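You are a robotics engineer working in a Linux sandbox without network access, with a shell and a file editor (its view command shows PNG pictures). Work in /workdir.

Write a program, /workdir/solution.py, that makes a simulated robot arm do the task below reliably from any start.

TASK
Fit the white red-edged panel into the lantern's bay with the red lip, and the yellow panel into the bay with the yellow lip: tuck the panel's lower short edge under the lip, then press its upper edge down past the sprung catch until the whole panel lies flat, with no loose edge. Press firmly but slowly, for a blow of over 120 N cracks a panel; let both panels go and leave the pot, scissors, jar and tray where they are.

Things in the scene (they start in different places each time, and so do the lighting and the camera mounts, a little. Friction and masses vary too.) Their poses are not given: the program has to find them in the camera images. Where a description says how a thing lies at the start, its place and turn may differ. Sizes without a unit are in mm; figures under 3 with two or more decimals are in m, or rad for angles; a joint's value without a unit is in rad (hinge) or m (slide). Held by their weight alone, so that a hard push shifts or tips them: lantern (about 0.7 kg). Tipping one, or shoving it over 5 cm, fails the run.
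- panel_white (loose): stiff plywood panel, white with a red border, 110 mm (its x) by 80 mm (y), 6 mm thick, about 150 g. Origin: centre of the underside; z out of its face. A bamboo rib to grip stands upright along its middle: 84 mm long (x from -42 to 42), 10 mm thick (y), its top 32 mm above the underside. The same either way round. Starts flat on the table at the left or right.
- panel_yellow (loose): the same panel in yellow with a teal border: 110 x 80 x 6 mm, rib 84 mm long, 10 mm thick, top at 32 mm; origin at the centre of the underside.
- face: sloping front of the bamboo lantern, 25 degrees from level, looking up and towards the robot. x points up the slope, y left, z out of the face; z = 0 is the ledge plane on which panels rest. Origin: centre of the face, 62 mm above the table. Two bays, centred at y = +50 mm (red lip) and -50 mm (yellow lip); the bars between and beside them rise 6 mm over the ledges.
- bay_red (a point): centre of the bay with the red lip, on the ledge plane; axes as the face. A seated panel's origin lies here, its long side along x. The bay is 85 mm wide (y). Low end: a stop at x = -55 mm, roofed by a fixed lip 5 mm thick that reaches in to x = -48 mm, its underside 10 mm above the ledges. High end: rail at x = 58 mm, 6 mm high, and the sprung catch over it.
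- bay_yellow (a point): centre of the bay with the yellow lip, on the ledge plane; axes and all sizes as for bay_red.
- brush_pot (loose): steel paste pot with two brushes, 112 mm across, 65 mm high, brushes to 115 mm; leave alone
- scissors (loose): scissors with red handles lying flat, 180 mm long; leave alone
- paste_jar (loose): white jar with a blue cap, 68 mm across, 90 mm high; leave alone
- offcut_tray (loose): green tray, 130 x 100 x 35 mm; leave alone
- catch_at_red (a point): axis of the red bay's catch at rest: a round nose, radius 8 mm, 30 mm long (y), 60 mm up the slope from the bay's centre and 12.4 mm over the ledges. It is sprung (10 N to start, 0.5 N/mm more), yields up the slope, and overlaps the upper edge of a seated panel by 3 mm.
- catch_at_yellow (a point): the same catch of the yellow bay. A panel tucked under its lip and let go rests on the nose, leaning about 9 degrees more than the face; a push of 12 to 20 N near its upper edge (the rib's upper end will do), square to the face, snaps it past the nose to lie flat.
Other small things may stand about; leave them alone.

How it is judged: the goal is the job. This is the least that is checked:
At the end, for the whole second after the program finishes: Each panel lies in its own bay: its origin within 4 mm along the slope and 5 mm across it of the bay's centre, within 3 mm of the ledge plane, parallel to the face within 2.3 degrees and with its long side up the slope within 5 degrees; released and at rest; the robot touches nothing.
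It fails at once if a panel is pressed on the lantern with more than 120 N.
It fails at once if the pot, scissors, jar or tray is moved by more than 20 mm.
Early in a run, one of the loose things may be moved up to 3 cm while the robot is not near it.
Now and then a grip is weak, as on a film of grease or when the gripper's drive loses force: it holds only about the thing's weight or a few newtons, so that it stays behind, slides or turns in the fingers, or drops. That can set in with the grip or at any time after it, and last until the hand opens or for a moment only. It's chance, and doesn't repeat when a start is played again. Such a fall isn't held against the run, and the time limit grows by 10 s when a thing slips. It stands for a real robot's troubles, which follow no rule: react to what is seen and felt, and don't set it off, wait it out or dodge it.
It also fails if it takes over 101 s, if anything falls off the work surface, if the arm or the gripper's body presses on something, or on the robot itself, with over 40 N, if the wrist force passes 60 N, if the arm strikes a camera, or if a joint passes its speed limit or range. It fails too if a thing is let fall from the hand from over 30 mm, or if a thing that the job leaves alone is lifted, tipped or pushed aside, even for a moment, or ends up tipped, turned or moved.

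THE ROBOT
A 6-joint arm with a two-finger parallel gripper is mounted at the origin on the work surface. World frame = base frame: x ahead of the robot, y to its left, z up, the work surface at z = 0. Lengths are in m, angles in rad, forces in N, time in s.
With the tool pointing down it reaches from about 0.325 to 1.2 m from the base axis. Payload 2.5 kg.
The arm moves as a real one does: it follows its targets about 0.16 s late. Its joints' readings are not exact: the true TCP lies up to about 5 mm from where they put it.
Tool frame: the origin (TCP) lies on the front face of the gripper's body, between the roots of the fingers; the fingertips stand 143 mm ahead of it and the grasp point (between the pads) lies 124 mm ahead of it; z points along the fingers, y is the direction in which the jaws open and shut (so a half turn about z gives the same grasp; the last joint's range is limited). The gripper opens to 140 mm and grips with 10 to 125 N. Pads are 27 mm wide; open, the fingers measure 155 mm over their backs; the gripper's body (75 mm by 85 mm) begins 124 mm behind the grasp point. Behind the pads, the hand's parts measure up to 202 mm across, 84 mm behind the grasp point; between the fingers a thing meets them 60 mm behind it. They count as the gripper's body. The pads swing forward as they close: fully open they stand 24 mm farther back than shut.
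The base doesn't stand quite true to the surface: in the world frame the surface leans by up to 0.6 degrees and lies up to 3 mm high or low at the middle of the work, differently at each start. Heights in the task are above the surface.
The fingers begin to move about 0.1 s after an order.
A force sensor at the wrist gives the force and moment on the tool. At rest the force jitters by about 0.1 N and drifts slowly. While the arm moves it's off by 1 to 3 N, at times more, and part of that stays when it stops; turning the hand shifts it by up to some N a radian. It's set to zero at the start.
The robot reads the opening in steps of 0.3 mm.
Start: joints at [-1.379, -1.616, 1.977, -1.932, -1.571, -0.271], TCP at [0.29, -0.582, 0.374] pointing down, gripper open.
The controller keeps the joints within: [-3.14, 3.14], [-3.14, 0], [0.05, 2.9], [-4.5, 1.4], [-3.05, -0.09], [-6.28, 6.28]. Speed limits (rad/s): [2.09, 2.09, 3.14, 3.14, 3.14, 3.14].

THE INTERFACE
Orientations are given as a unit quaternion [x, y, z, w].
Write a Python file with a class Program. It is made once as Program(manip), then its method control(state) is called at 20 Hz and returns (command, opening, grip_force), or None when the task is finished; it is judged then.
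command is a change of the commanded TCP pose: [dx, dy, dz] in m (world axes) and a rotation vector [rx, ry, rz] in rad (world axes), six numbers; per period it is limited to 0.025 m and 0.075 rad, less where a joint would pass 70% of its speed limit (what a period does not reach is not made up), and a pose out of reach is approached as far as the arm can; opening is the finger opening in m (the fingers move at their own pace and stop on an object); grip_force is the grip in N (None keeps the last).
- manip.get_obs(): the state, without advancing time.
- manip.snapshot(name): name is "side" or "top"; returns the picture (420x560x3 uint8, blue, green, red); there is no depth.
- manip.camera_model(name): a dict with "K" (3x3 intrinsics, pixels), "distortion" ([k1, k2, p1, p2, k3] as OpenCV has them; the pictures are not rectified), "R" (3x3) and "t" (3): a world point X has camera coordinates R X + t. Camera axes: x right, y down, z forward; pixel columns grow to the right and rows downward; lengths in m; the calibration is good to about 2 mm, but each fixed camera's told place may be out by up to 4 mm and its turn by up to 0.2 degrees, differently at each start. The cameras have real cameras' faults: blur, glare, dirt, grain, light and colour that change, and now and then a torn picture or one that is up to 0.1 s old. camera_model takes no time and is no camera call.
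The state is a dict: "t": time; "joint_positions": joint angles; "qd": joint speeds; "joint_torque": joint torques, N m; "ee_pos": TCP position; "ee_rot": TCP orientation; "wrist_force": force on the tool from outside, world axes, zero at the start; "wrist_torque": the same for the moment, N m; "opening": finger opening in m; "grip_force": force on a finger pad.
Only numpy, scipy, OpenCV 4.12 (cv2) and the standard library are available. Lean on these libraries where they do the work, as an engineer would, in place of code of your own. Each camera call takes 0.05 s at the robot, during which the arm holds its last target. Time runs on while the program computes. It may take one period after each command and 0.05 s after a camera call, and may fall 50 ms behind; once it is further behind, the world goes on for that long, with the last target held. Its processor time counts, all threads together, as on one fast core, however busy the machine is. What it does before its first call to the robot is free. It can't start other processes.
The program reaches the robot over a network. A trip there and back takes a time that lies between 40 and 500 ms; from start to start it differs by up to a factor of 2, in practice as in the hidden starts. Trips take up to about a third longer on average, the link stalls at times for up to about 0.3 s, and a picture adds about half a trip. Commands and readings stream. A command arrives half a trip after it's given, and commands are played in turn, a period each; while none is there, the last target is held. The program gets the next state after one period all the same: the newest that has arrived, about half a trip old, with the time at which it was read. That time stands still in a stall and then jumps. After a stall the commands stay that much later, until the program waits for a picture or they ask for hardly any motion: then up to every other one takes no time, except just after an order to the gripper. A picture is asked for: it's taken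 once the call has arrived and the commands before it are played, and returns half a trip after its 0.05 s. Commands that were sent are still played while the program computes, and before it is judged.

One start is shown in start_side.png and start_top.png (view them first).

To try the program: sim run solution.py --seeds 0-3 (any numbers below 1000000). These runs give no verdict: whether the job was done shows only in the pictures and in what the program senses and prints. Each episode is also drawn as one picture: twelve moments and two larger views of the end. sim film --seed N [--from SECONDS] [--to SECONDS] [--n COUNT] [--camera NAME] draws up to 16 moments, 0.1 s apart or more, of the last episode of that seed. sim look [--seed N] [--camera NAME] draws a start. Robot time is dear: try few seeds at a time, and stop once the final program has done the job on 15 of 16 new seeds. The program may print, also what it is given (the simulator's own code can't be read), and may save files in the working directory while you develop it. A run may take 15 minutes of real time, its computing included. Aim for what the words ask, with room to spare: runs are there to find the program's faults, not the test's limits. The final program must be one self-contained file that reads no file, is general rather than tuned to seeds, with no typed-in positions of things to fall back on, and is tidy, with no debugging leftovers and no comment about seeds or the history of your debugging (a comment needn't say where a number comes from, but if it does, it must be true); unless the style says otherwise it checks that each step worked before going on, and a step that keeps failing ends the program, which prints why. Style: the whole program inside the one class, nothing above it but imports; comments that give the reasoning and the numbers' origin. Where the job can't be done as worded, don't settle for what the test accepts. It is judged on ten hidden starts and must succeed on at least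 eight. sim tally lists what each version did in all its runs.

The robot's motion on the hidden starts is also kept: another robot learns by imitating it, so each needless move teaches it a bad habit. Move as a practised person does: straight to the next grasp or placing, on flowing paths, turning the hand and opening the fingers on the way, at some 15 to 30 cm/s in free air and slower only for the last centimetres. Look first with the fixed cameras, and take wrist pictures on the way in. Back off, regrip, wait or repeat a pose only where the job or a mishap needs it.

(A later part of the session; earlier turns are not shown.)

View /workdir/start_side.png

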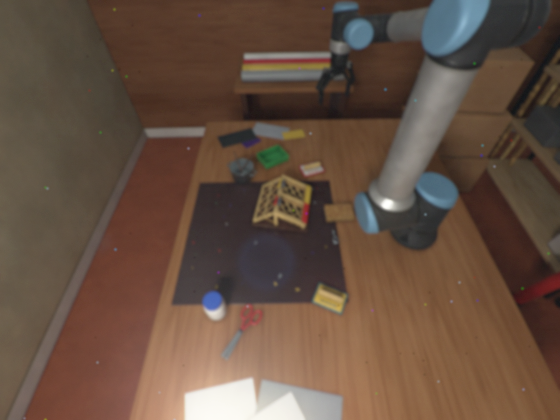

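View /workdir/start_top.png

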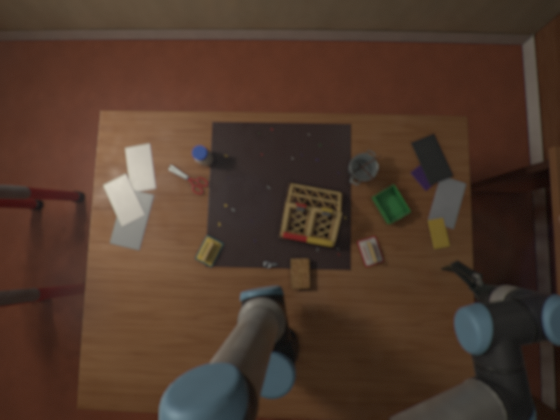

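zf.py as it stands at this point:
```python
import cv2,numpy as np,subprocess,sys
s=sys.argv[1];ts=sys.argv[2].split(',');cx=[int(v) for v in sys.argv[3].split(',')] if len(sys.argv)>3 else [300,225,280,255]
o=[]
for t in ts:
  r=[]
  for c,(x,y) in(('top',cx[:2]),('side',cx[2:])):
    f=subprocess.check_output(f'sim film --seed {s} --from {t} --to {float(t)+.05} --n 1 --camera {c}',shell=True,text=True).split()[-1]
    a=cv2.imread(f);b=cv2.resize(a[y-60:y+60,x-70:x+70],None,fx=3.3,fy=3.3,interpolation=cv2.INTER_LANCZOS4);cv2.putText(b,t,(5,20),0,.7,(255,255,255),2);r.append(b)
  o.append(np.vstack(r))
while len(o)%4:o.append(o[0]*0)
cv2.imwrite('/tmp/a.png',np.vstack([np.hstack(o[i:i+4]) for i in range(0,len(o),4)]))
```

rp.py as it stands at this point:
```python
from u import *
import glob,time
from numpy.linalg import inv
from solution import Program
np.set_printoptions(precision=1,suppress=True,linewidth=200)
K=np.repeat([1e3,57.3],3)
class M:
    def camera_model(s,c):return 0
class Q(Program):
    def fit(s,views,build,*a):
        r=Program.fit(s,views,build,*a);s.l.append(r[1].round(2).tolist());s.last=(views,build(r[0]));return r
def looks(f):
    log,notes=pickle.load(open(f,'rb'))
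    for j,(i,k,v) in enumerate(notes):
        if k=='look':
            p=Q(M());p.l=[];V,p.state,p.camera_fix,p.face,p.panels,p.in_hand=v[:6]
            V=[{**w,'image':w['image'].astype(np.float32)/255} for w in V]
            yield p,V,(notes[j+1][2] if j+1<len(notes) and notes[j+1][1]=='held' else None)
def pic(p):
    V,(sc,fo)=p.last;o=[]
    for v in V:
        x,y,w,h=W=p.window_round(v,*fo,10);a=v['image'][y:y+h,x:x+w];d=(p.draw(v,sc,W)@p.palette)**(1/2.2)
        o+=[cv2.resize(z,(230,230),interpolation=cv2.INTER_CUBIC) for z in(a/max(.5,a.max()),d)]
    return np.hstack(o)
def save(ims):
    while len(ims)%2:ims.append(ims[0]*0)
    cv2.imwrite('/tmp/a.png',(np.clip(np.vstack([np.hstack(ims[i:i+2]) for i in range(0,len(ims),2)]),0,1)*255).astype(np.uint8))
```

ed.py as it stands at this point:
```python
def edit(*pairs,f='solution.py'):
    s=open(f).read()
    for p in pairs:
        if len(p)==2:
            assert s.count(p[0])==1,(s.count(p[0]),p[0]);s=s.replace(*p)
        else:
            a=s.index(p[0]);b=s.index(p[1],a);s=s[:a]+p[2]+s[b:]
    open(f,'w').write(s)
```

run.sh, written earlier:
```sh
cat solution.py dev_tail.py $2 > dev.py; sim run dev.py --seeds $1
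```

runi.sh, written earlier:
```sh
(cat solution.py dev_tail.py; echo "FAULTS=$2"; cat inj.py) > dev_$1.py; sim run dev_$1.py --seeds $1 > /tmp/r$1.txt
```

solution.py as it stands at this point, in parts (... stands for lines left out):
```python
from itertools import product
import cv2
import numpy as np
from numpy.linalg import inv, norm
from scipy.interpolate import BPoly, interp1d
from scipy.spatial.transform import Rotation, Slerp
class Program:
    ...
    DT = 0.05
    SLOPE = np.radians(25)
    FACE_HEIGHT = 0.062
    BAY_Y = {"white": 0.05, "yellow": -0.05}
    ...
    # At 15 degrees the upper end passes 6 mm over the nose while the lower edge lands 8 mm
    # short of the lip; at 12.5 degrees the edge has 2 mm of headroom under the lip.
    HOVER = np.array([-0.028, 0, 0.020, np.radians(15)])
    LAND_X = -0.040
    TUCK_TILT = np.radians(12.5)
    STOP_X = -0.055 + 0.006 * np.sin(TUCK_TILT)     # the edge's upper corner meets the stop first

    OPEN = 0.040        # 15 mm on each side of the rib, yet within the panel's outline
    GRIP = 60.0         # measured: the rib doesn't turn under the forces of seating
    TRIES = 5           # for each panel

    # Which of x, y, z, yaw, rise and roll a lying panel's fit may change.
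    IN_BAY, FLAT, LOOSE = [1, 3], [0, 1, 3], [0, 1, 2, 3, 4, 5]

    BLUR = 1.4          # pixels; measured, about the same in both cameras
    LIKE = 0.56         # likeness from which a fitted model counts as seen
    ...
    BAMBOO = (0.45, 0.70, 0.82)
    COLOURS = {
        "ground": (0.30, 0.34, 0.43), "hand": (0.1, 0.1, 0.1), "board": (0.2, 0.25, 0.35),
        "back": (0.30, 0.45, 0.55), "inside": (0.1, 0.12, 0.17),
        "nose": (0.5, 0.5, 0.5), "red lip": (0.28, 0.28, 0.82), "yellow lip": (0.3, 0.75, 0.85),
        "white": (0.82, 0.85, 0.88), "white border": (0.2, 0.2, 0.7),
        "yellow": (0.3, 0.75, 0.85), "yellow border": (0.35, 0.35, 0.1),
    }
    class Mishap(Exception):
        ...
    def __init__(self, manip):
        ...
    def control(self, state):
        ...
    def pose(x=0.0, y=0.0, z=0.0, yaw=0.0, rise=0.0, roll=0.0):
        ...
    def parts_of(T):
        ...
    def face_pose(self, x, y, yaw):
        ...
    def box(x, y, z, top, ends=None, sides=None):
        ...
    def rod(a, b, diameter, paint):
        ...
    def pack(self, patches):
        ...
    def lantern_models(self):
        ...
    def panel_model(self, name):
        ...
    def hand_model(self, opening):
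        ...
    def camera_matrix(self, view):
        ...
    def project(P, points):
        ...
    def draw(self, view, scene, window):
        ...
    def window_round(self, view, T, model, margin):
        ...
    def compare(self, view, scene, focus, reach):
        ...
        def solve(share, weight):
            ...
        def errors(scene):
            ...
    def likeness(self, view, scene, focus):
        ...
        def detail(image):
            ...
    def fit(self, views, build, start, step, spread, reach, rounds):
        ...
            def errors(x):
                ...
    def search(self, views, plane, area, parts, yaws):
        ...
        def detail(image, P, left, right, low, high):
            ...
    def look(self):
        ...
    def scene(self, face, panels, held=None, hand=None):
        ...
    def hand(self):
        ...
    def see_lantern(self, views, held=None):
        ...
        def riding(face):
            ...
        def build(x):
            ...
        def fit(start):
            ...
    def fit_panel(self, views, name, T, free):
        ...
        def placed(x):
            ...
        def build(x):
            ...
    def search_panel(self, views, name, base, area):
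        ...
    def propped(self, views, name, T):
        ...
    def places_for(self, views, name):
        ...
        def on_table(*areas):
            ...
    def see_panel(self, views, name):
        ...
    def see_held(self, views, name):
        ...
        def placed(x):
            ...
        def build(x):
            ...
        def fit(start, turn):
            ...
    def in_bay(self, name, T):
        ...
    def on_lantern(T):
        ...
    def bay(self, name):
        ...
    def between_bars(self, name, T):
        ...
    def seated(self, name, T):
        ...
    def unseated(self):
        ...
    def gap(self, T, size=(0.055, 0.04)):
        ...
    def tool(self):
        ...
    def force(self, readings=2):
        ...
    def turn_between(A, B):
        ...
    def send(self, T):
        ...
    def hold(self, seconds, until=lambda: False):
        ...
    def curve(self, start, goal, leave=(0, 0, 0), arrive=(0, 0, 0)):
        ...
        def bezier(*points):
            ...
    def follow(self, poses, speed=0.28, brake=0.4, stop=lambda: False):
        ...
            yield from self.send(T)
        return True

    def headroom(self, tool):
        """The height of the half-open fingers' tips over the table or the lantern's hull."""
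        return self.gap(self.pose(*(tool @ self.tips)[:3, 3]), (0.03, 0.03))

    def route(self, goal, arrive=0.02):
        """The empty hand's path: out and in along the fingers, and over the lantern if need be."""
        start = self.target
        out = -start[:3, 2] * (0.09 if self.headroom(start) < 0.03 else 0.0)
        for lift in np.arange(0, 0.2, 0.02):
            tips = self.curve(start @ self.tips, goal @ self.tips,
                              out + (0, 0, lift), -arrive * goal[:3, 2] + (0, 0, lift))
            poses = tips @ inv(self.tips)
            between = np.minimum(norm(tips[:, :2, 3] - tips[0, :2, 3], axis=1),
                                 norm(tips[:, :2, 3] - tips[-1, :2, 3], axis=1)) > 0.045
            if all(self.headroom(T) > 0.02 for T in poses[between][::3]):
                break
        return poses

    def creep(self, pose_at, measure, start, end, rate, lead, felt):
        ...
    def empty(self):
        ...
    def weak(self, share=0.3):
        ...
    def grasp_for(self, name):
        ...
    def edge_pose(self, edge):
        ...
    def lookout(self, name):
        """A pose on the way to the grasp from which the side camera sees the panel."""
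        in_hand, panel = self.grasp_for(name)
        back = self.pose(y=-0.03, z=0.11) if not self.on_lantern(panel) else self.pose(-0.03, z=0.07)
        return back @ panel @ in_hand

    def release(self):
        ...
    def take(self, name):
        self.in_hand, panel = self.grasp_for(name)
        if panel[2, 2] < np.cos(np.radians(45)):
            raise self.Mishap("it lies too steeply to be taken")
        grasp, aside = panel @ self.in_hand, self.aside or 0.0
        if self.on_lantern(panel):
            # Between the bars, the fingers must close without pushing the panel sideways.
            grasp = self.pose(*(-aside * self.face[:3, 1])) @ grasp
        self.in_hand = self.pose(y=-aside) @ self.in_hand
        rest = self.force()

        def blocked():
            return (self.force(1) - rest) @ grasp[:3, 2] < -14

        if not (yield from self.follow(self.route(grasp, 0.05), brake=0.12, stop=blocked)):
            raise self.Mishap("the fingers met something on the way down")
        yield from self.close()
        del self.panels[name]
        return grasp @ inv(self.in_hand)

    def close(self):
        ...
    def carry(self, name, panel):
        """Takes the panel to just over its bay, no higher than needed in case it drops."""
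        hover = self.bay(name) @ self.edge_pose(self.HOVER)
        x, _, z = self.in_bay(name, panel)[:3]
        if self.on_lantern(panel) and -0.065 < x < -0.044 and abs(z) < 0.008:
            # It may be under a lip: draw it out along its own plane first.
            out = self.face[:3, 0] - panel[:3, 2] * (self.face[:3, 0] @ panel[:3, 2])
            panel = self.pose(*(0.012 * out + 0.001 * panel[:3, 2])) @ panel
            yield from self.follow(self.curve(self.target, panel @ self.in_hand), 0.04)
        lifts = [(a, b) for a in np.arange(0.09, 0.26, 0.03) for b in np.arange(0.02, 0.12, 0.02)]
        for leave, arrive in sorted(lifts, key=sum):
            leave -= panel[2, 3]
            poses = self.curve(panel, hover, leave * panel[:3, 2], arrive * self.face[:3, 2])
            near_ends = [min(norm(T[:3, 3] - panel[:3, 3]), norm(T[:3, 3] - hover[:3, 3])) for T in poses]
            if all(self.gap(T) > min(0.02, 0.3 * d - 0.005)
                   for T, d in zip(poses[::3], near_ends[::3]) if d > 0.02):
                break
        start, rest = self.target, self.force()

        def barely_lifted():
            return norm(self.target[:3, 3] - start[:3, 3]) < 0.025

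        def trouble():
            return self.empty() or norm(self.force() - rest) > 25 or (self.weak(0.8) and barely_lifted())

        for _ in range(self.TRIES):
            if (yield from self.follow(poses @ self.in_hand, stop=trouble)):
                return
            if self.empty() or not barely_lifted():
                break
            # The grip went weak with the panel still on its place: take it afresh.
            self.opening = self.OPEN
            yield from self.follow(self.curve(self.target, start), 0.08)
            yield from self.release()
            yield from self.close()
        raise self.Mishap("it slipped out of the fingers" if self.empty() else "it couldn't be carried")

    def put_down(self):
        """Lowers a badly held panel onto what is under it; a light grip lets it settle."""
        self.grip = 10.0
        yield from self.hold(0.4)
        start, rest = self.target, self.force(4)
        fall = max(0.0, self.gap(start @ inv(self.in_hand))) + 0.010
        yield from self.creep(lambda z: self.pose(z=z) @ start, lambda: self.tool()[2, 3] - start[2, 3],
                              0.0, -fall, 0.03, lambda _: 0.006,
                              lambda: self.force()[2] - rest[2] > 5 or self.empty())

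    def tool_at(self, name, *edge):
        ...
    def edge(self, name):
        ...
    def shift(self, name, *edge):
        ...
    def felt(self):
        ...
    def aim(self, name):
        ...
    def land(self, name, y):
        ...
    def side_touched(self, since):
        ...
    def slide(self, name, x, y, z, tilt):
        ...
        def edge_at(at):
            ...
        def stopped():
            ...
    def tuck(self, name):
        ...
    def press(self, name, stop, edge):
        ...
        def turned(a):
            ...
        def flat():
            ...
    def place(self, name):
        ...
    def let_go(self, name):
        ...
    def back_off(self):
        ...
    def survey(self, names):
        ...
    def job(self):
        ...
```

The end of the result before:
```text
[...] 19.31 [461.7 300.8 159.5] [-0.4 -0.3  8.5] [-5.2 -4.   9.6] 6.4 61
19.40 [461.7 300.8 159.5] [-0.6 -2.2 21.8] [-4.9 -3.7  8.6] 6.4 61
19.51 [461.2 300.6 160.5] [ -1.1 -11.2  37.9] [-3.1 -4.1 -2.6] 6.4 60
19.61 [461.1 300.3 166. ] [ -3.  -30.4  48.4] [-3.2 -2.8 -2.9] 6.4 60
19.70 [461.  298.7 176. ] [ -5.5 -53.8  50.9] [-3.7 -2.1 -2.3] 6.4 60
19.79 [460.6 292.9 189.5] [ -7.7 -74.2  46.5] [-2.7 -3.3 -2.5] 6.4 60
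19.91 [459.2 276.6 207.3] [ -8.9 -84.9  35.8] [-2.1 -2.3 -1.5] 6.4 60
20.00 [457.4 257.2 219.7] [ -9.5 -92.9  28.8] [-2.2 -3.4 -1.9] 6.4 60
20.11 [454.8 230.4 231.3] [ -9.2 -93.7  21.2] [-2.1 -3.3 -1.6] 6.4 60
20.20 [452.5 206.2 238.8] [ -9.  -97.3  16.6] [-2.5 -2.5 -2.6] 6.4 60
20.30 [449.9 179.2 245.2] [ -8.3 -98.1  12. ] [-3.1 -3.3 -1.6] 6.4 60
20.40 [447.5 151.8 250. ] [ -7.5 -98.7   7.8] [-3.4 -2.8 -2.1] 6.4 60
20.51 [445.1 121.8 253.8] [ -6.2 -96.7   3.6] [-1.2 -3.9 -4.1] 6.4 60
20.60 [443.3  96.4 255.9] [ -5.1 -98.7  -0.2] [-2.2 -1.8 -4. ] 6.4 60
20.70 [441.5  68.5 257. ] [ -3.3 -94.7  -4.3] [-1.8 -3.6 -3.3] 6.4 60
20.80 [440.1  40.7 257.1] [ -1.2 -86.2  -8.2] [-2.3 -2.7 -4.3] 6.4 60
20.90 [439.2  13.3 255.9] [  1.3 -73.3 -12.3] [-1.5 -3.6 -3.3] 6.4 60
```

```bash
cd /workdir && python3 zf.py 102 0.3,2.9,3.3,3.6,3.9,4.2,4.5,4.98 355,250,312,170 && cp /tmp/a.png /tmp/b.png
cat > t11.py <<'E'
from rp import *
import sys
o=[]
for f in sys.argv[1:]:
  for p,V,_ in looks(f):
    p.see_lantern(V);p.see_panel(V,'white');T=p.panels['white'];print(p.parts_of(T)*K,p.l,{c:p.parts_of(F)*K for c,F in p.camera_fix.items()})
    for v in V:
        sc=p.scene(p.face,p.panels);x,y,w,h=W=p.window_round(v,T,p.models['white'],45);a=v['image'][y:y+h,x:x+w];d=(p.draw(v,sc,W)@p.palette)**(1/2.2)
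        o.append(np.vstack([cv2.resize(z,(460,460),interpolation=cv2.INTER_CUBIC) for z in(a,d)]))
cv2.imwrite('/tmp/a.png',(np.clip(np.hstack(o),0,1)*255).astype(np.uint8))
E
python3 t11.py logs/1799219363303156368_1.lk logs/1799219363303156368_2.lk
```

View /tmp/b.png

View /tmp/a.png

```text
[ 360.3 -365.2    0.   106.2   -0.     0. ] [[0.87], [0.83], [0.92, 0.88]] {'top': array([ 1. ,  3.7,  0. ,  0.1, -0. ,  0. ]), 'side': array([-1. , -3.7,  0. , -0.1, -0. ,  0. ])}
[ 360.3 -365.5    0.   106.2   -0.     0. ] [[0.87], [0.83], [0.89, 0.89]] {'top': array([ 1. ,  4.7,  0. , -0. , -0. ,  0. ]), 'side': array([-1. , -4.7,  0. ,  0. , -0. ,  0. ])}
```

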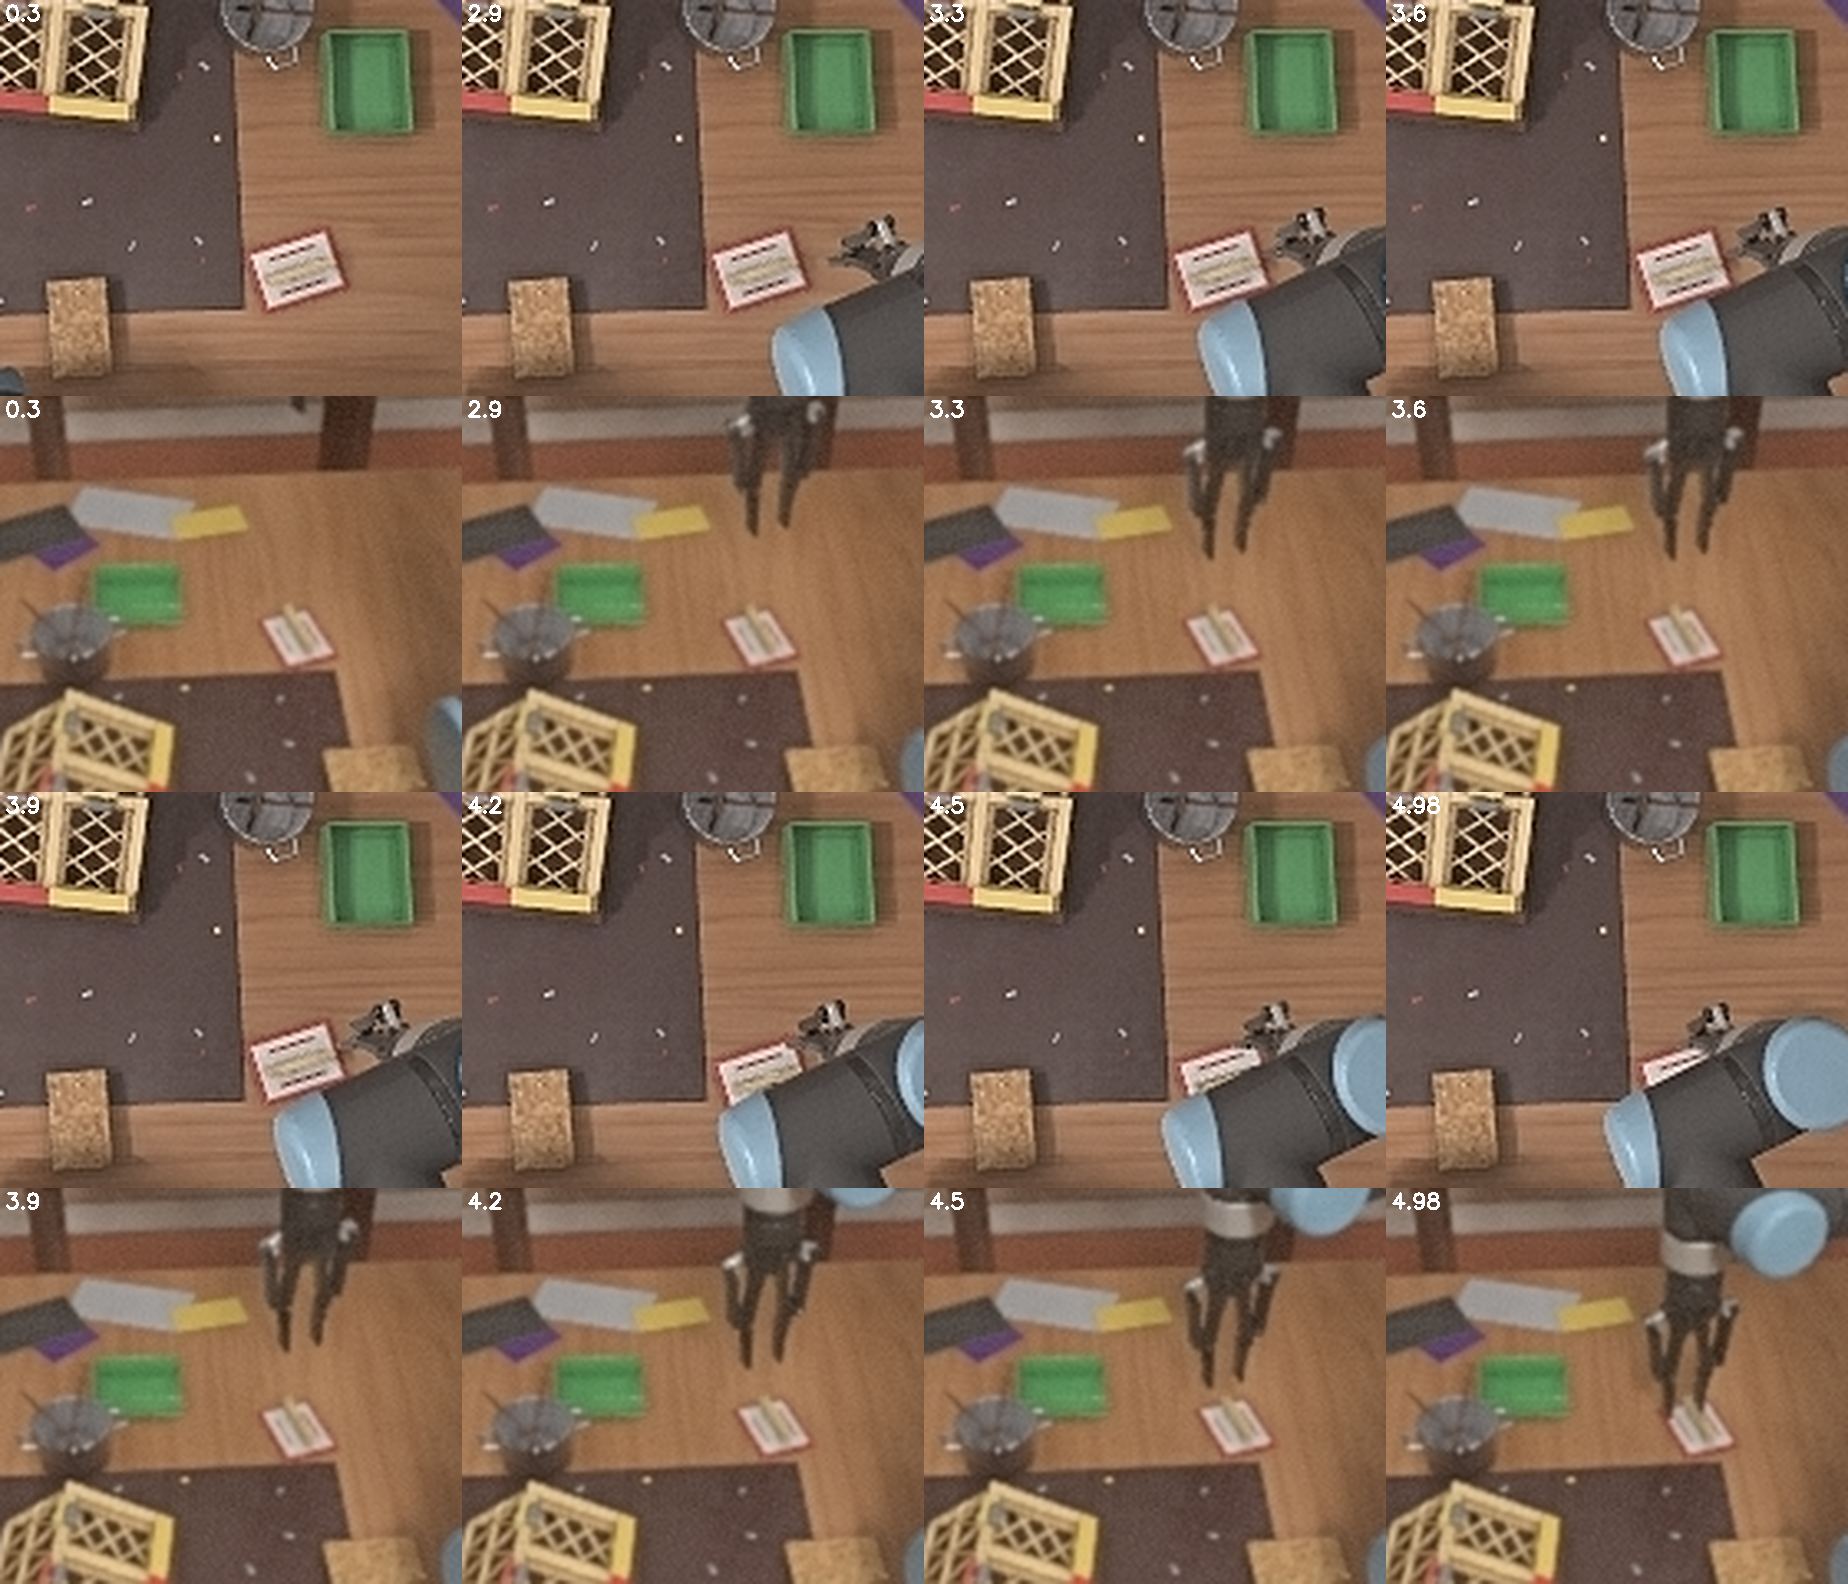

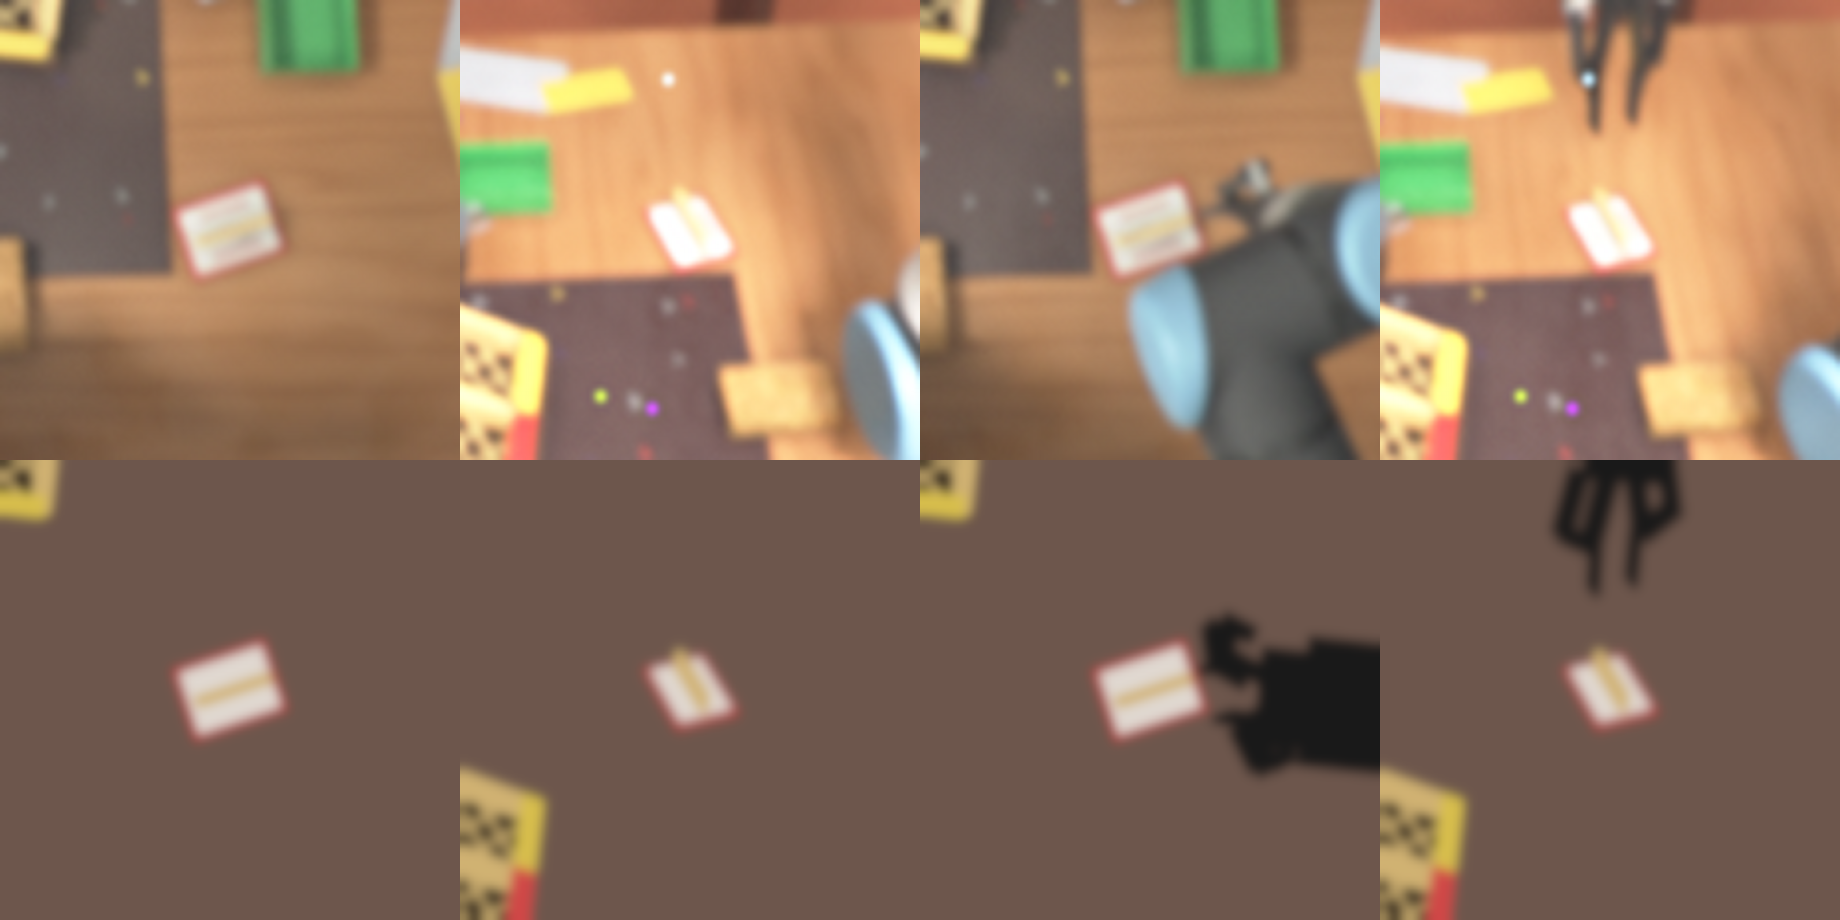

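```bash
cd /workdir && python3 - <<'E'
import pickle,glob,numpy as np
np.set_printoptions(precision=1,suppress=True,linewidth=200)
for f in sorted(glob.glob('logs/*.pkl'))[-24:]:
    try: log,notes=pickle.load(open(f,'rb'))
    except: continue
    c=[i for i,k,v in notes if k=='ph' and v=='close'];d=[i for i,k,v in notes if k=='ph' and v=='closed']
    for a,b in zip(c,d):
        F=np.array([s['wrist_force'] for s,_,_ in log]);z=np.array([s['ee_pos'][2] for s,_,_ in log]);o=np.array([s['opening'] for s,_,_ in log])
        j=a+np.argmax(o[a:]<0.02)
        print(f[-8:],'z %.0f'%(z[b]*1e3),'lag %.1f'%((z[j-1]-log[a][1][2,3])*1e3),'push',(F[a:b+8,2]-F[a,2]).max().round(1),'ticks',b-a, 'lat %.2f'%0)
E
python3 zf.py 100 1 >/dev/null; sim tally | tail -30
```

```text
3475.pkl z 159 lag 0.3 push 10.5 ticks 13 lat 0.00
3475.pkl z 159 lag 0.4 push 9.9 ticks 12 lat 0.00
3475.pkl z 202 lag 0.3 push 6.4 ticks 16 lat 0.00
3475.pkl z 218 lag 0.4 push 10.1 ticks 12 lat 0.00
3475.pkl z 216 lag 0.2 push 10.0 ticks 15 lat 0.00
8967.pkl z 159 lag 0.3 push 10.7 ticks 12 lat 0.00
8967.pkl z 159 lag 0.3 push 11.0 ticks 13 lat 0.00
8967.pkl z 204 lag 0.4 push 14.7 ticks 12 lat 0.00
8967.pkl z 216 lag 0.4 push 10.2 ticks 12 lat 0.00
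3482.pkl z 159 lag 0.5 push 11.5 ticks 11 lat 0.00
3482.pkl z 159 lag 0.4 push 10.0 ticks 11 lat 0.00
3482.pkl z 159 lag 0.4 push 9.8 ticks 11 lat 0.00
3482.pkl z 205 lag 0.3 push 17.6 ticks 11 lat 0.00
3482.pkl z 211 lag -0.0 push 6.1 ticks 16 lat 0.00
8278.pkl z 159 lag 0.4 push 8.7 ticks 13 lat 0.00
8278.pkl z 159 lag 0.3 push 9.9 ticks 12 lat 0.00
0416.pkl z 159 lag 0.5 push 10.7 ticks 12 lat 0.00
0416.pkl z 159 lag 0.5 push 9.7 ticks 11 lat 0.00
4639.pkl z 159 lag 0.3 push 9.9 ticks 11 lat 0.00
4639.pkl z 159 lag 0.4 push 10.8 ticks 12 lat 0.00
5775.pkl z 159 lag 0.5 push 34.9 ticks 12 lat 0.00
5775.pkl z 159 lag 0.4 push 7.4 ticks 12 lat 0.00
6530.pkl z 159 lag 0.3 push 7.5 ticks 12 lat 0.00
6530.pkl z 159 lag 0.4 push 12.1 ticks 14 lat 0.00
6530.pkl z 159 lag 0.1 push 4.3 ticks 13 lat 0.00
1610.pkl z 159 lag 0.4 push 8.5 ticks 13 lat 0.00
1610.pkl z 159 lag 0.1 push 20.6 ticks 13 lat 0.00
1610.pkl z 159 lag 0.4 push 11.4 ticks 13 lat 0.00
1930.pkl z 159 lag 0.6 push 13.1 ticks 16 lat 0.00
1930.pkl z 159 lag 0.3 push 10.0 ticks 14 lat 0.00
1930.pkl z 159 lag 0.3 push 26.4 ticks 13 lat 0.00
1930.pkl z 205 lag 0.3 push 5.3 ticks 13 lat 0.00
1930.pkl z 202 lag 0.3 push 5.6 ticks 13 lat 0.00
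7955.pkl z 159 lag 0.3 push 12.2 ticks 12 lat 0.00
7955.pkl z 154 lag 0.6 push 12.7 ticks 14 lat 0.00
7955.pkl z 158 lag 0.2 push 9.0 ticks 12 lat 0.00
7955.pkl z 204 lag 0.2 push 10.7 ticks 13 lat 0.00
7955.pkl z 206 lag 0.4 push 7.6 ticks 16 lat 0.00
7955.pkl z 201 lag 0.4 push 6.1 ticks 15 lat 0.00
7955.pkl z 213 lag 0.3 push 8.6 ticks 12 lat 0.00
4689.pkl z 155 lag 0.2 push 10.2 ticks 12 lat 0.00
4689.pkl z 160 lag 0.4 push 10.2 ticks 15 lat 0.00
4689.pkl z 208 lag 0.2 push 6.1 ticks 13 lat 0.00
2247.pkl z 159 lag 0.5 push 12.3 ticks 13 lat 0.00
2247.pkl z 159 lag 0.9 push 18.1 ticks 13 lat 0.00
7660.pkl z 159 lag 0.2 push 10.8 ticks 12 lat 0.00
7660.pkl z 160 lag 0.3 push 9.1 ticks 12 lat 0.00
0140.pkl z 159 lag 0.5 push 9.6 ticks 12 lat 0.00
0140.pkl z 159 lag 0.3 push 10.0 ticks 14 lat 0.00
8833.pkl z 159 lag 0.3 push 9.3 ticks 13 lat 0.00
8833.pkl z 207 lag 0.5 push 6.7 ticks 16 lat 0.00
8833.pkl z 159 lag 0.2 push 8.9 ticks 12 lat 0.00
8766.pkl z 160 lag 0.5 push 29.0 ticks 11 lat 0.00
8766.pkl z 160 lag 0.3 push 10.0 ticks 10 lat 0.00
7961.pkl z 159 lag 0.4 push 8.8 ticks 13 lat 0.00
7961.pkl z 160 lag 0.3 push 9.5 ticks 10 lat 0.00
6449.pkl z 159 lag 0.3 push 9.1 ticks 9 lat 0.00
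6449.pkl z 159 lag 0.2 push 8.1 ticks 9 lat 0.00
5772.pkl z 160 lag 0.3 push 11.5 ticks 9 lat 0.00
5772.pkl z 160 lag 0.3 push 8.6 ticks 9 lat 0.00
2810.pkl z 159 lag 0.3 push 10.3 ticks 10 lat 0.00
2810.pkl z 159 lag 0.4 push 9.9 ticks 8 lat 0.00
versions 1-6: 20 runs
version 7, dev.py: 4 runs, on seeds 5-8; peak wrist force 15 N, highest fall 0 mm, largest shift of a thing to be left alone 0 mm
version 8, dev_9.py: 1 runs, on seeds 9; peak wrist force 16 N, highest fall 1 mm, largest shift of a thing to be left alone 0 mm
version 9, dev_10.py: 1 runs, on seeds 10; peak wrist force 15 N, highest fall 31 mm, largest shift of a thing to be left alone 0 mm
version 10, dev_12.py: 1 runs, on seeds 12; peak wrist force 30 N, highest fall 0 mm, largest shift of a thing to be left alone 0 mm
version 11, dev_11.py: 1 runs, on seeds 11; peak wrist force 20 N, highest fall 18 mm, largest shift of a thing to be left alone 0 mm
version 12, dev_11.py: 1 runs, on seeds 11; peak wrist force 16 N, highest fall 0 mm, largest shift of a thing to be left alone 0 mm
version 13, dev_12.py: 1 runs, on seeds 12; peak wrist force 16 N, highest fall 29 mm, largest shift of a thing to be left alone 0 mm
version 14, dev_14.py: 1 runs, on seeds 14; peak wrist force 15 N, highest fall 22 mm, largest shift of a thing to be left alone 0 mm
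version 15, dev_13.py: 1 runs, on seeds 13; peak wrist force 15 N, highest fall 15 mm, largest shift of a thing to be left alone 0 mm
version 16, dev.py: 4 runs, on seeds 20-23; peak wrist force 16 N, highest fall 0 mm, largest shift of a thing to be left alone 0 mm
version 17, solution.py as it stands: 4 runs, on seeds 100-103; peak wrist force 63 N, highest fall 0 mm, largest shift of a thing to be left alone 0 mm
version 18, dev.py: 2 runs, on seeds 101-102; peak wrist force 63 N, highest fall 0 mm, largest shift of a thing to be left alone 0 mm
```

```bash
cd /workdir && python3 - <<'E'
import pickle,glob,numpy as np
from scipy.spatial.transform import Rotation as R
np.set_printoptions(precision=1,suppress=True,linewidth=200)
for f in sorted(glob.glob('logs/*.pkl'))[-24:]:
    try: log,notes=pickle.load(open(f,'rb'))
    except: continue
    c=[i for i,k,v in notes if k=='ph' and v=='close'];d=[i for i,k,v in notes if k=='ph' and v=='closed']
    for a,b in zip(c,d):
        F=np.array([s['wrist_force'] for s,_,_ in log]);M=np.array([s['wrist_torque'] for s,_,_ in log])
        if (F[a:b+8,2]-F[a,2]).max()>17 and log[a][1][2,3]<.17:
            print(f[-8:],log[a][1][:3,3]*1e3,log[a][1][:3,2]*57.3)
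            Rt=log[a][1][:3,:3]
            for i in range(b-5,b+9):
                s=log[i][0];print('  %.2f'%s['t'],(s['ee_pos']-log[a][1][:3,3])*1e3,(F[i]-F[a])@Rt,(M[i]-M[a])@Rt*10,'%.1f %.0f'%(s['opening']*1e3,s['grip_force']))
E
```

```text
5775.pkl [ 379.4 -328.6  159. ] [  0.   -0.  -57.3]
  5.97 [-0.   0.1  0.5] [-0.3  0.1 -0.3] [-0. -0.  0.] 32.1 0
  6.03 [-0.   0.   0.3] [ 0.1 -0.1 -0.5] [ 0. -0.  0.] 19.7 0
  6.08 [ 0.  -0.1  0.2] [ -3.   -8.4 -34.9] [ 30.5 -12.4  -0.2] 7.9 37
  6.13 [ 0.2 -0.3  0.5] [ -0.7  -2.2 -10.8] [ 8.3 -2.3 -0.1] 6.4 61
  6.18 [ 0.2 -0.3  0.5] [ -0.8  -2.8 -11.6] [10.3 -3.   0.1] 6.4 61
  6.23 [ 0.2 -0.3  0.5] [ -1.1  -3.1 -12.1] [11.1 -3.4  0.1] 6.4 61
  6.28 [ 0.2 -0.3  0.5] [ -1.1  -3.  -11.9] [11.4 -3.4  0.1] 6.4 61
  6.33 [ 0.2 -0.3  0.5] [ -1.1  -3.1 -12.2] [11.6 -3.5  0.2] 6.4 61
  6.38 [ 0.2 -0.3  0.5] [ -1.   -3.1 -12. ] [11.5 -3.5  0.1] 6.4 61
  6.43 [ 0.2 -0.3  0.5] [ -1.1  -3.1 -12.2] [11.6 -3.6  0.1] 6.4 61
  6.47 [ 0.2 -0.3  0.5] [ -0.9  -2.8 -12. ] [11.1 -3.3  0.2] 6.4 61
  6.53 [ 0.1 -0.2  0.5] [0.2 0.4 0.5] [-1.   0.1  0.1] 6.4 60
  6.58 [-0.   0.1  1.3] [-0.  -0.2  2. ] [0.3 0.1 0. ] 6.4 60
  6.62 [-0.1  0.2  2.8] [0.1 0.4 1.5] [0.  0.1 0. ] 6.4 60
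1610.pkl [ 501.4 -380.9  159. ] [ -0.    0.  -57.3]
  7.22 [-0.  -0.   0.1] [ 0.3 -0.2  1.3] [-0.  -0.   0.1] 30.0 0
  7.28 [-0. -0.  0.] [ 0.  -0.   1.1] [-0.1 -0.   0. ] 15.5 0
  7.31 [ 0.  -0.1  0.1] [ -1.5   7.  -20.6] [-24.4  -6.4   0.2] 7.9 38
  7.38 [ 0.1 -0.2  0.3] [ 0.  -0.2 -2.8] [-0.3 -0.7  0. ] 6.7 61
  7.42 [ 0.1 -0.2  0.3] [ 0.   0.1 -2.6] [-0.4 -0.7  0. ] 6.7 61
  7.46 [ 0.1 -0.2  0.3] [-0.1  0.1 -2.8] [-0.6 -0.6  0.1] 6.7 61
  7.52 [ 0.1 -0.2  0.3] [ 0.2 -0.1 -2.7] [-0.5 -0.5 -0.1] 6.7 61
  7.58 [ 0.1 -0.2  0.3] [ 0.   0.1 -2.8] [-0.6 -0.7  0. ] 6.7 61
  7.62 [ 0.1 -0.2  0.3] [-0.2  0.1 -2.8] [-0.5 -0.8 -0. ] 6.7 61
  7.66 [ 0.2 -0.2  0.3] [ 0.2  0.2 -2.9] [-0.6 -0.6  0. ] 6.7 61
  7.72 [ 0.1 -0.2  0.3] [ 0.1 -0.2 -2.6] [-0.6 -0.6 -0. ] 6.7 61
  7.77 [ 0.2 -0.2  0.3] [ 0.1 -0.4 -1.5] [ 1.1 -0.3 -0. ] 6.7 61
  7.83 [ 0.  -0.   0.5] [ 0.1 -0.   3.3] [-0.2 -0.1 -0. ] 6.7 60
  7.87 [-0.1  0.1  1.2] [0.2 0.1 3.8] [-0.1 -0.1 -0. ] 6.7 60
1930.pkl [382.3 319.3 159. ] [ -0.   -0.  -57.3]
  30.01 [-0.  -0.   0.3] [-0.5  0.4 -0.6] [-0.   0.1  0. ] 30.0 0
  30.06 [-0.  -0.   0.2] [ 0.   0.4 -0.4] [0.  0.1 0.1] 17.6 0
  30.10 [0.  0.  0.1] [ -0.8  10.  -26.4] [-31.7  -1.5   0.2] 7.9 40
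  30.16 [0.3 0.1 0.4] [-0.4  1.4 -7.4] [-4.5 -0.5 -0. ] 7.0 61
  30.22 [0.3 0.1 0.4] [-0.4  2.  -8.2] [-6.1 -0.4  0.1] 7.0 61
  30.26 [0.3 0.1 0.4] [-0.4  2.4 -8.1] [-6.6 -0.3  0.1] 7.0 61
  30.31 [0.3 0.1 0.4] [-0.3  2.1 -8.6] [-6.9 -0.3  0.2] 7.0 61
  30.36 [0.3 0.1 0.4] [-0.3  2.2 -8.6] [-6.9 -0.3  0.1] 7.0 61
  30.42 [0.3 0.1 0.4] [-0.4  2.2 -8.3] [-7.  -0.3  0.1] 7.0 61
  30.47 [0.3 0.1 0.4] [-0.2  2.3 -8.2] [-7.  -0.1  0.1] 7.0 61
  30.52 [0.3 0.1 0.4] [-0.4  2.2 -8.5] [-7.  -0.2  0.1] 7.0 61
  30.54 [0.3 0.1 0.4] [-0.3  2.2 -8.5] [-7.1 -0.2  0.1] 7.0 61
  30.57 [0.3 0.1 0.4] [-0.2 -0.3 -2.3] [ 2.6 -0.  -0.1] 7.0 60
  30.66 [-0.1 -0.1  1.2] [-0.6  0.4  2.5] [-0.2  0.2 -0.1] 7.0 60
2247.pkl [385.5 223.3 159. ] [  0.   -0.  -57.3]
  22.29 [-0.1 -0.   0.9] [ 0.4 -0.1  1. ] [-0.  0. -0.] 37.6 0
  22.39 [-0.  -0.   0.2] [-1.2  0.  -3.6] [ 8.4 -2.3  0.3] 13.6 2
  22.43 [ 0.1 -0.   0.3] [  0.   -1.  -18.1] [ 4.3 -7.2  0.1] 6.4 57
  22.50 [0.4 0.  0.5] [ -3.4  -0.5 -12.4] [  3.3 -13.4   0. ] 6.4 61
  22.54 [0.4 0.  0.5] [ -2.8  -0.4 -11.5] [  2.9 -11.6   0.1] 6.4 61
  22.60 [0.4 0.1 0.4] [ -2.9  -0.6 -11.9] [  3.  -11.6   0.1] 6.4 61
  22.65 [0.4 0.1 0.4] [ -2.9  -0.4 -12.1] [  2.9 -11.6   0.1] 6.4 61
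  22.70 [0.4 0.  0.4] [ -2.7  -0.4 -11.9] [  3.  -11.8   0.1] 6.4 61
  22.75 [0.4 0.  0.4] [ -2.7  -0.4 -11.7] [  3.1 -12.    0.1] 6.4 61
  22.80 [0.4 0.1 0.4] [ -3.   -0.3 -11.9] [  3.1 -12.1   0.2] 6.4 61
  22.85 [0.4 0.  0.4] [ -2.6  -0.5 -12.1] [  3.  -12.2   0.2] 6.4 61
  22.90 [0.4 0.  0.5] [ 1.5  0.8 -0.9] [-1.1  3.4  0. ] 6.4 60
  22.93 [0.2 0.  0.6] [0.5 0.6 2.1] [-0.3  0.5  0.1] 6.4 59
  22.97 [-0.1 -0.   1.1] [ 0.4 -0.1  2.7] [ 0.2 -0.   0.1] 6.4 59
8766.pkl [ 446.8 -396.4  159.6] [ -0.2   6.  -57. ]
  5.83 [-0.  -0.2  1.8] [-0.2 -0.1  0.6] [ 0.   0.1 -0. ] 40.0 0
  5.89 [-0.  -0.   0.8] [ 0.1 -0.3  0.4] [ 0.   0.  -0.1] 40.0 0
  5.93 [-0.  -0.   0.5] [ 0.3 -0.5  0.2] [0.1 0.1 0. ] 32.1 0
  5.99 [-0.   0.   0.2] [ 0.  -0.3  0.1] [ 0.1  0.1 -0.1] 17.6 0
  6.03 [ 0.  -0.   0.2] [ -9.5   5.5 -28.2] [-13.8 -33.5   0.4] 7.9 38
  6.06 [ 0.2 -0.2  0.4] [ 0.4 -0.4 -2.4] [ 0.6 -1.2 -0.3] 6.7 60
  6.15 [ 0.2 -0.2  0.4] [-1.9  0.6 -7.3] [-2.2 -6.7 -0.2] 6.7 61
  6.19 [ 0.2 -0.2  0.4] [-2.   0.7 -7.3] [-2.4 -7.  -0.2] 6.7 61
  6.24 [ 0.2 -0.2  0.4] [-2.   0.6 -7.4] [-2.6 -7.2 -0.2] 6.7 61
  6.29 [ 0.2 -0.2  0.4] [-1.8  0.6 -7.3] [-2.6 -7.2 -0.3] 6.7 61
  6.35 [ 0.2 -0.2  0.4] [-1.9  0.5 -7.4] [-2.6 -7.2 -0.1] 6.7 61
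  6.39 [ 0.2 -0.2  0.4] [-1.2  0.3 -6.4] [-1.5 -5.5 -0.2] 6.7 61
  6.44 [ 0.1 -0.1  0.5] [ 0.5 -0.5  0.7] [1.  0.5 0.1] 6.7 60
  6.49 [-0.   0.1  1.3] [ 0.6 -0.3  2. ] [-0.1  0.7 -0. ] 6.7 60
```

```bash
cd /workdir && cp solution.py v17.py && python3 - <<'E'
from ed import edit
edit(
("OPEN = 0.040        # 15 mm on each side of the rib, yet within the panel's outline",
 "OPEN = 0.060        # 25 mm on each side of the rib, yet within the panel's outline"),
('''        """A pose on the way to the grasp from which the side camera sees the panel."""
        in_hand, panel = self.grasp_for(name)
        back = self.pose(y=-0.03, z=0.11) if not self.on_lantern(panel) else self.pose(-0.03, z=0.07)
''','''        """A pose on the way to the grasp from which the side camera sees the panel."""
        in_hand, panel = self.grasp_for(name)
        # A thing may be moved until the hand is near, so the fingertips stop only 25 mm over the rib.
        back = self.pose(z=0.04) if not self.on_lantern(panel) else self.pose(-0.03, z=0.07)
'''),
('''        rest = self.force()

        def blocked():
            return (self.force(1) - rest) @ grasp[:3, 2] < -14

        if not (yield from self.follow(self.route(grasp, 0.05), brake=0.12, stop=blocked)):
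''','''        self.rest = self.force()

        def blocked():
            return (self.force(1) - self.rest) @ grasp[:3, 2] < -14

        if not (yield from self.follow(self.route(grasp, 0.03), brake=0.12, stop=blocked)):
'''),
('''        start, rest = self.target, self.force()

        def barely_lifted():
            return norm(self.target[:3, 3] - start[:3, 3]) < 0.025

        def trouble():
            return self.empty() or norm(self.force() - rest) > 25 or (self.weak(0.8) and barely_lifted())
''','''        start = self.target

        def barely_lifted():
            return norm(self.target[:3, 3] - start[:3, 3]) < 0.025

        def trouble():
            force = self.force() - self.rest
            if norm((self.tool() - start)[:3, 3]) < 0.003:
                # The closing pads press the panel down, which lifting only relieves.
                force[2] = min(force[2], 0)
            return self.empty() or norm(force) > 25 or (self.weak(0.8) and barely_lifted())
'''),
('''        start, rest = self.target, self.force(4)
        fall = max(0.0, self.gap(start @ inv(self.in_hand))) + 0.010
        yield from self.creep(lambda z: self.pose(z=z) @ start, lambda: self.tool()[2, 3] - start[2, 3],
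                              0.0, -fall, 0.03, lambda _: 0.006,
                              lambda: self.force()[2] - rest[2] > 5 or self.empty())
''','''        start = self.target
        gap = max(0.0, self.gap(start @ inv(self.in_hand)))
        # The table gives some 20 N for each mm, so near it the commands lead by no more than 2 mm.
        yield from self.creep(lambda z: self.pose(z=z) @ start, lambda: self.tool()[2, 3] - start[2, 3],
                              0.0, -gap - 0.010, 0.03, lambda z: 0.008 if z > 0.012 - gap else 0.002,
                              lambda: self.force()[2] - self.rest[2] > 7 or self.empty())
'''),
('''        out = -start[:3, 2] * (0.09 if self.headroom(start) < 0.03 else 0.0)
''','''        leaving = self.headroom(start) < 0.03 and norm((goal - start)[:2, 3]) > 0.05
        out = -start[:3, 2] * (0.09 if leaving else 0.0)
'''),
("def route(self, goal, arrive=0.02):","def route(self, goal, arrive=0.08):"),
)
E
grep -n "route(" solution.py; cat runi.sh; sed -i 's/^DUMP=.*/DUMP=[]/' dev_tail.py
```

```text
688:    def route(self, goal, arrive=0.08):
775:        if not (yield from self.follow(self.route(grasp, 0.03), brake=0.12, stop=blocked)):
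1021:                yield from self.follow(self.route(self.home))
1043:                yield from self.follow(self.route(self.lookout(name)))
(cat solution.py dev_tail.py; echo "FAULTS=$2"; cat inj.py) > dev_$1.py; sim run dev_$1.py --seeds $1 > /tmp/r$1.txt
```

```bash
cd /workdir && python3 - <<'E'
from ed import edit
edit(("def route(self, goal, arrive=0.08):","def route(self, goal, arrive=0.02):"),
("self.route(self.lookout(name))","self.route(self.lookout(name), 0.07)"),
("""        if not (yield from self.follow(self.route(grasp, 0.03), brake=0.12, stop=blocked)):
""","""        path = self.route(grasp, min(0.05, norm((grasp - self.target)[:3, 3])))
        if not (yield from self.follow(path, brake=0.12, stop=blocked)):
"""))
E
cat inj.py; sh run.sh 101-102
```

```text

_D=Program
class Program(_D):
    fake=False;dropping=0;cur=None;phase=None;n=0
    def fault(s): return FAULTS[s.order.index(s.cur)] if s.cur and s.tries[s.cur]==1 else ('none',)
    order=None
    def place(s,n):
        s.order=s.order or [n]+[m for m in s.BAY_Y if m!=n];s.cur=n;s.used=False
        try: yield from _D.place(s,n)
        finally: s.phase=None
    def ph(s,p): s.phase=p;s.n=0
    def carry(s,*a): s.ph('carry');yield from _D.carry(s,*a)
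    def aim(s,*a): s.ph('aim');yield from _D.aim(s,*a)
    def land(s,*a):
        s.ph('land');r=yield from _D.land(s,*a);s.say('land',a,r);return r
    def slide(s,*a): s.ph('slide');return (yield from _D.slide(s,*a))
    def press(s,*a): s.ph('press');yield from _D.press(s,*a)
    def see_held(s,v,n):
        r=_D.see_held(s,v,n);f=s.fault()
        if f[0]=='side':s.in_hand=s.pose(y=f[1])@s.in_hand
        return r
    def take(s,n):
        f=s.fault()
        if f[0]=='turn':
            T=s.grasp_for(n)[1];P=s.pose(z=.024);s.panels[n]=s.pose(z=.003)@T@P@s.pose(rise=f[1])@inv(P);s.ol=True
        s.on_lantern=lambda T:T[2,3]>=.02
        return (yield from _D.take(s,n))
    def control(s,st):
        f=s.fault();s.n+=1
        if f[0] in('weak','drop') and s.phase==f[1] and not s.used:
            if f[0]=='weak' and s.n>=f[2]: s.fake=s.used=True;s.say('INJECT',f)
            if f[0]=='drop' and norm((s.target@inv(s.in_hand))[:2,3]-s.bay(s.cur)[:2,3])<f[2]: s.dropping=6;s.used=True;s.say('INJECT',f)
        if s.fake:
            if st['opening']>.015:s.fake=False
            st={**st,'grip_force':4.}
        r=_D.control(s,st)
        if r and s.dropping: s.dropping-=1;r=(r[0],max(r[1],.014),r[2])
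        return r
seed 101: ran (31.74 s, 3.04 s of it while the program computed)
  peaks (forces smoothed over 0.04 s; joint_speed as a share of its limit): {'wrist_N': 14.17, 'joint_speed': 0.51}
  printed:
    0.5 lantern True [534.68 -18.37   3.13] [[0.87], [0.82]]
    0.5    white [ 451.6 -312.4    0.   134.8   -0.     0. ] [[0.91, 0.91]]
    0.5    yellow [455.6 300.9   0.   -6.7  -0.    0. ] [[0.71, 0.89]]
    3.8 lantern True [534.67 -18.23   3.07] [[0.86], [0.81]]
    3.8    white [ 452.9 -313.2    0.   135.1   -0.     0. ] [[0.46, 0.92], [0.92]]
    8.1 lantern True [534.44 -17.75   2.96] [[0.8], [0.77]]
    8.1 held white True [-2.3 -3.2 -1.8 -0.   0.1  0. ] [[0.93, 0.93], [0.93, 0.93]]
    10.7     creep True cmd -4.2 meas -2.2
    12.3     creep True cmd -56.7 meas -55.0
    14.7     creep True cmd -1.4 meas -0.2
    17.3 lantern True [533.98 -19.17   2.61] [[0.84], [0.74]]
    17.3    white [-55.    2.2   0.   -0.7  -0.   -0. ] [[0.94, 0.9], [0.87, 0.3], [0.9, 0.23], [0.77, 0.24]]
    17.3    yellow [454.7 301.2   0.   -5.8  -0.    0. ] [[0.52, 0.87]]
    22.0 lantern True [534.18 -18.29   2.42] [[0.77], [0.77]]
    22.0 held yellow True [-1.2  0.7 -3.7  0.1  0.1  0.1] [[0.89, 0.93], [0.89, 0.93]]
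    24.1     creep True cmd -3.3 meas -1.3
    25.7     creep True cmd -56.4 meas -54.6
    28.1     creep True cmd -1.3 meas -0.2
    30.0 lantern True [533.95 -19.14   2.19] [[0.85], [0.81]]
    30.0    yellow [-55.    0.6  -0.    0.4  -0.    0. ] [[0.9, 0.88], [0.86, 0.51], [0.89, 0.54], [0.73, 0.57]]
    Both panels are seated.
    /workdir/logs/1799219646649653541.pkl
seed 102: ran (32.82 s, 3.45 s of it while the program computed)
  peaks (forces smoothed over 0.04 s; joint_speed as a share of its limit): {'wrist_N': 14.92, 'joint_speed': 0.32}
  printed:
    0.6 lantern True [629.55 -68.3   -7.09] [[0.87], [0.82]]
    0.6    white [ 360.3 -365.2    0.   106.3   -0.     0. ] [[0.92, 0.88]]
    0.6    yellow [380.3 210.9   0.   22.2  -0.    0. ] [[0.87, 0.75]]
    3.9 lantern True [629.52 -68.41  -7.1 ] [[0.87], [0.84]]
    3.9    white [ 361.1 -363.2    0.   106.5   -0.     0. ] [[0.51, 0.88]]
    8.4 lantern True [629.55 -67.96  -7.05] [[0.79], [0.74]]
    8.4 held white True [ 2.  -3.  -6.4 -0.1 -0.   0. ] [[0.89, 0.87], [0.89, 0.87]]
    10.7     creep True cmd -4.7 meas -2.9
    12.4     creep True cmd -56.5 meas -54.7
    14.9     creep True cmd -1.6 meas -0.5
    17.6 lantern True [629.33 -68.19  -7.74] [[0.87], [0.84]]
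    17.6    white [-55.   -0.4   0.    0.3  -0.    0. ] [[0.91, 0.93], [0.89, 0.46], [0.86, 0.35], [0.72, 0.14]]
    17.6    yellow [380.8 212.    0.   21.1  -0.    0. ] [[0.83, 0.87]]
    22.4 lantern True [629.22 -67.79  -7.76] [[0.81], [0.76]]
    22.4 held yellow True [-1.  -0.  -2.2 -0.2  0.1  0.1] [[0.89, 0.66], [0.89, 0.62]]
    24.9     creep True cmd -4.5 meas -2.5
    26.5     creep True cmd -56.4 meas -54.6
    29.1     creep True cmd -1.9 meas -0.8
    31.0 lantern True [629.59 -68.61  -7.67] [[0.83], [0.81]]
    31.0    yellow [-55.    0.5   0.   -0.3  -0.   -0. ] [[0.91, 0.75], [0.89, 0.7], [0.89, 0.68], [0.68, 0.48]]
    Both panels are seated.
    /workdir/logs/1799219646686304993.pkl
seed 101 drawn, picture: /workdir/pics/film_44_101.png
seed 102 drawn, picture: /workdir/pics/film_44_102.png
2 run
```

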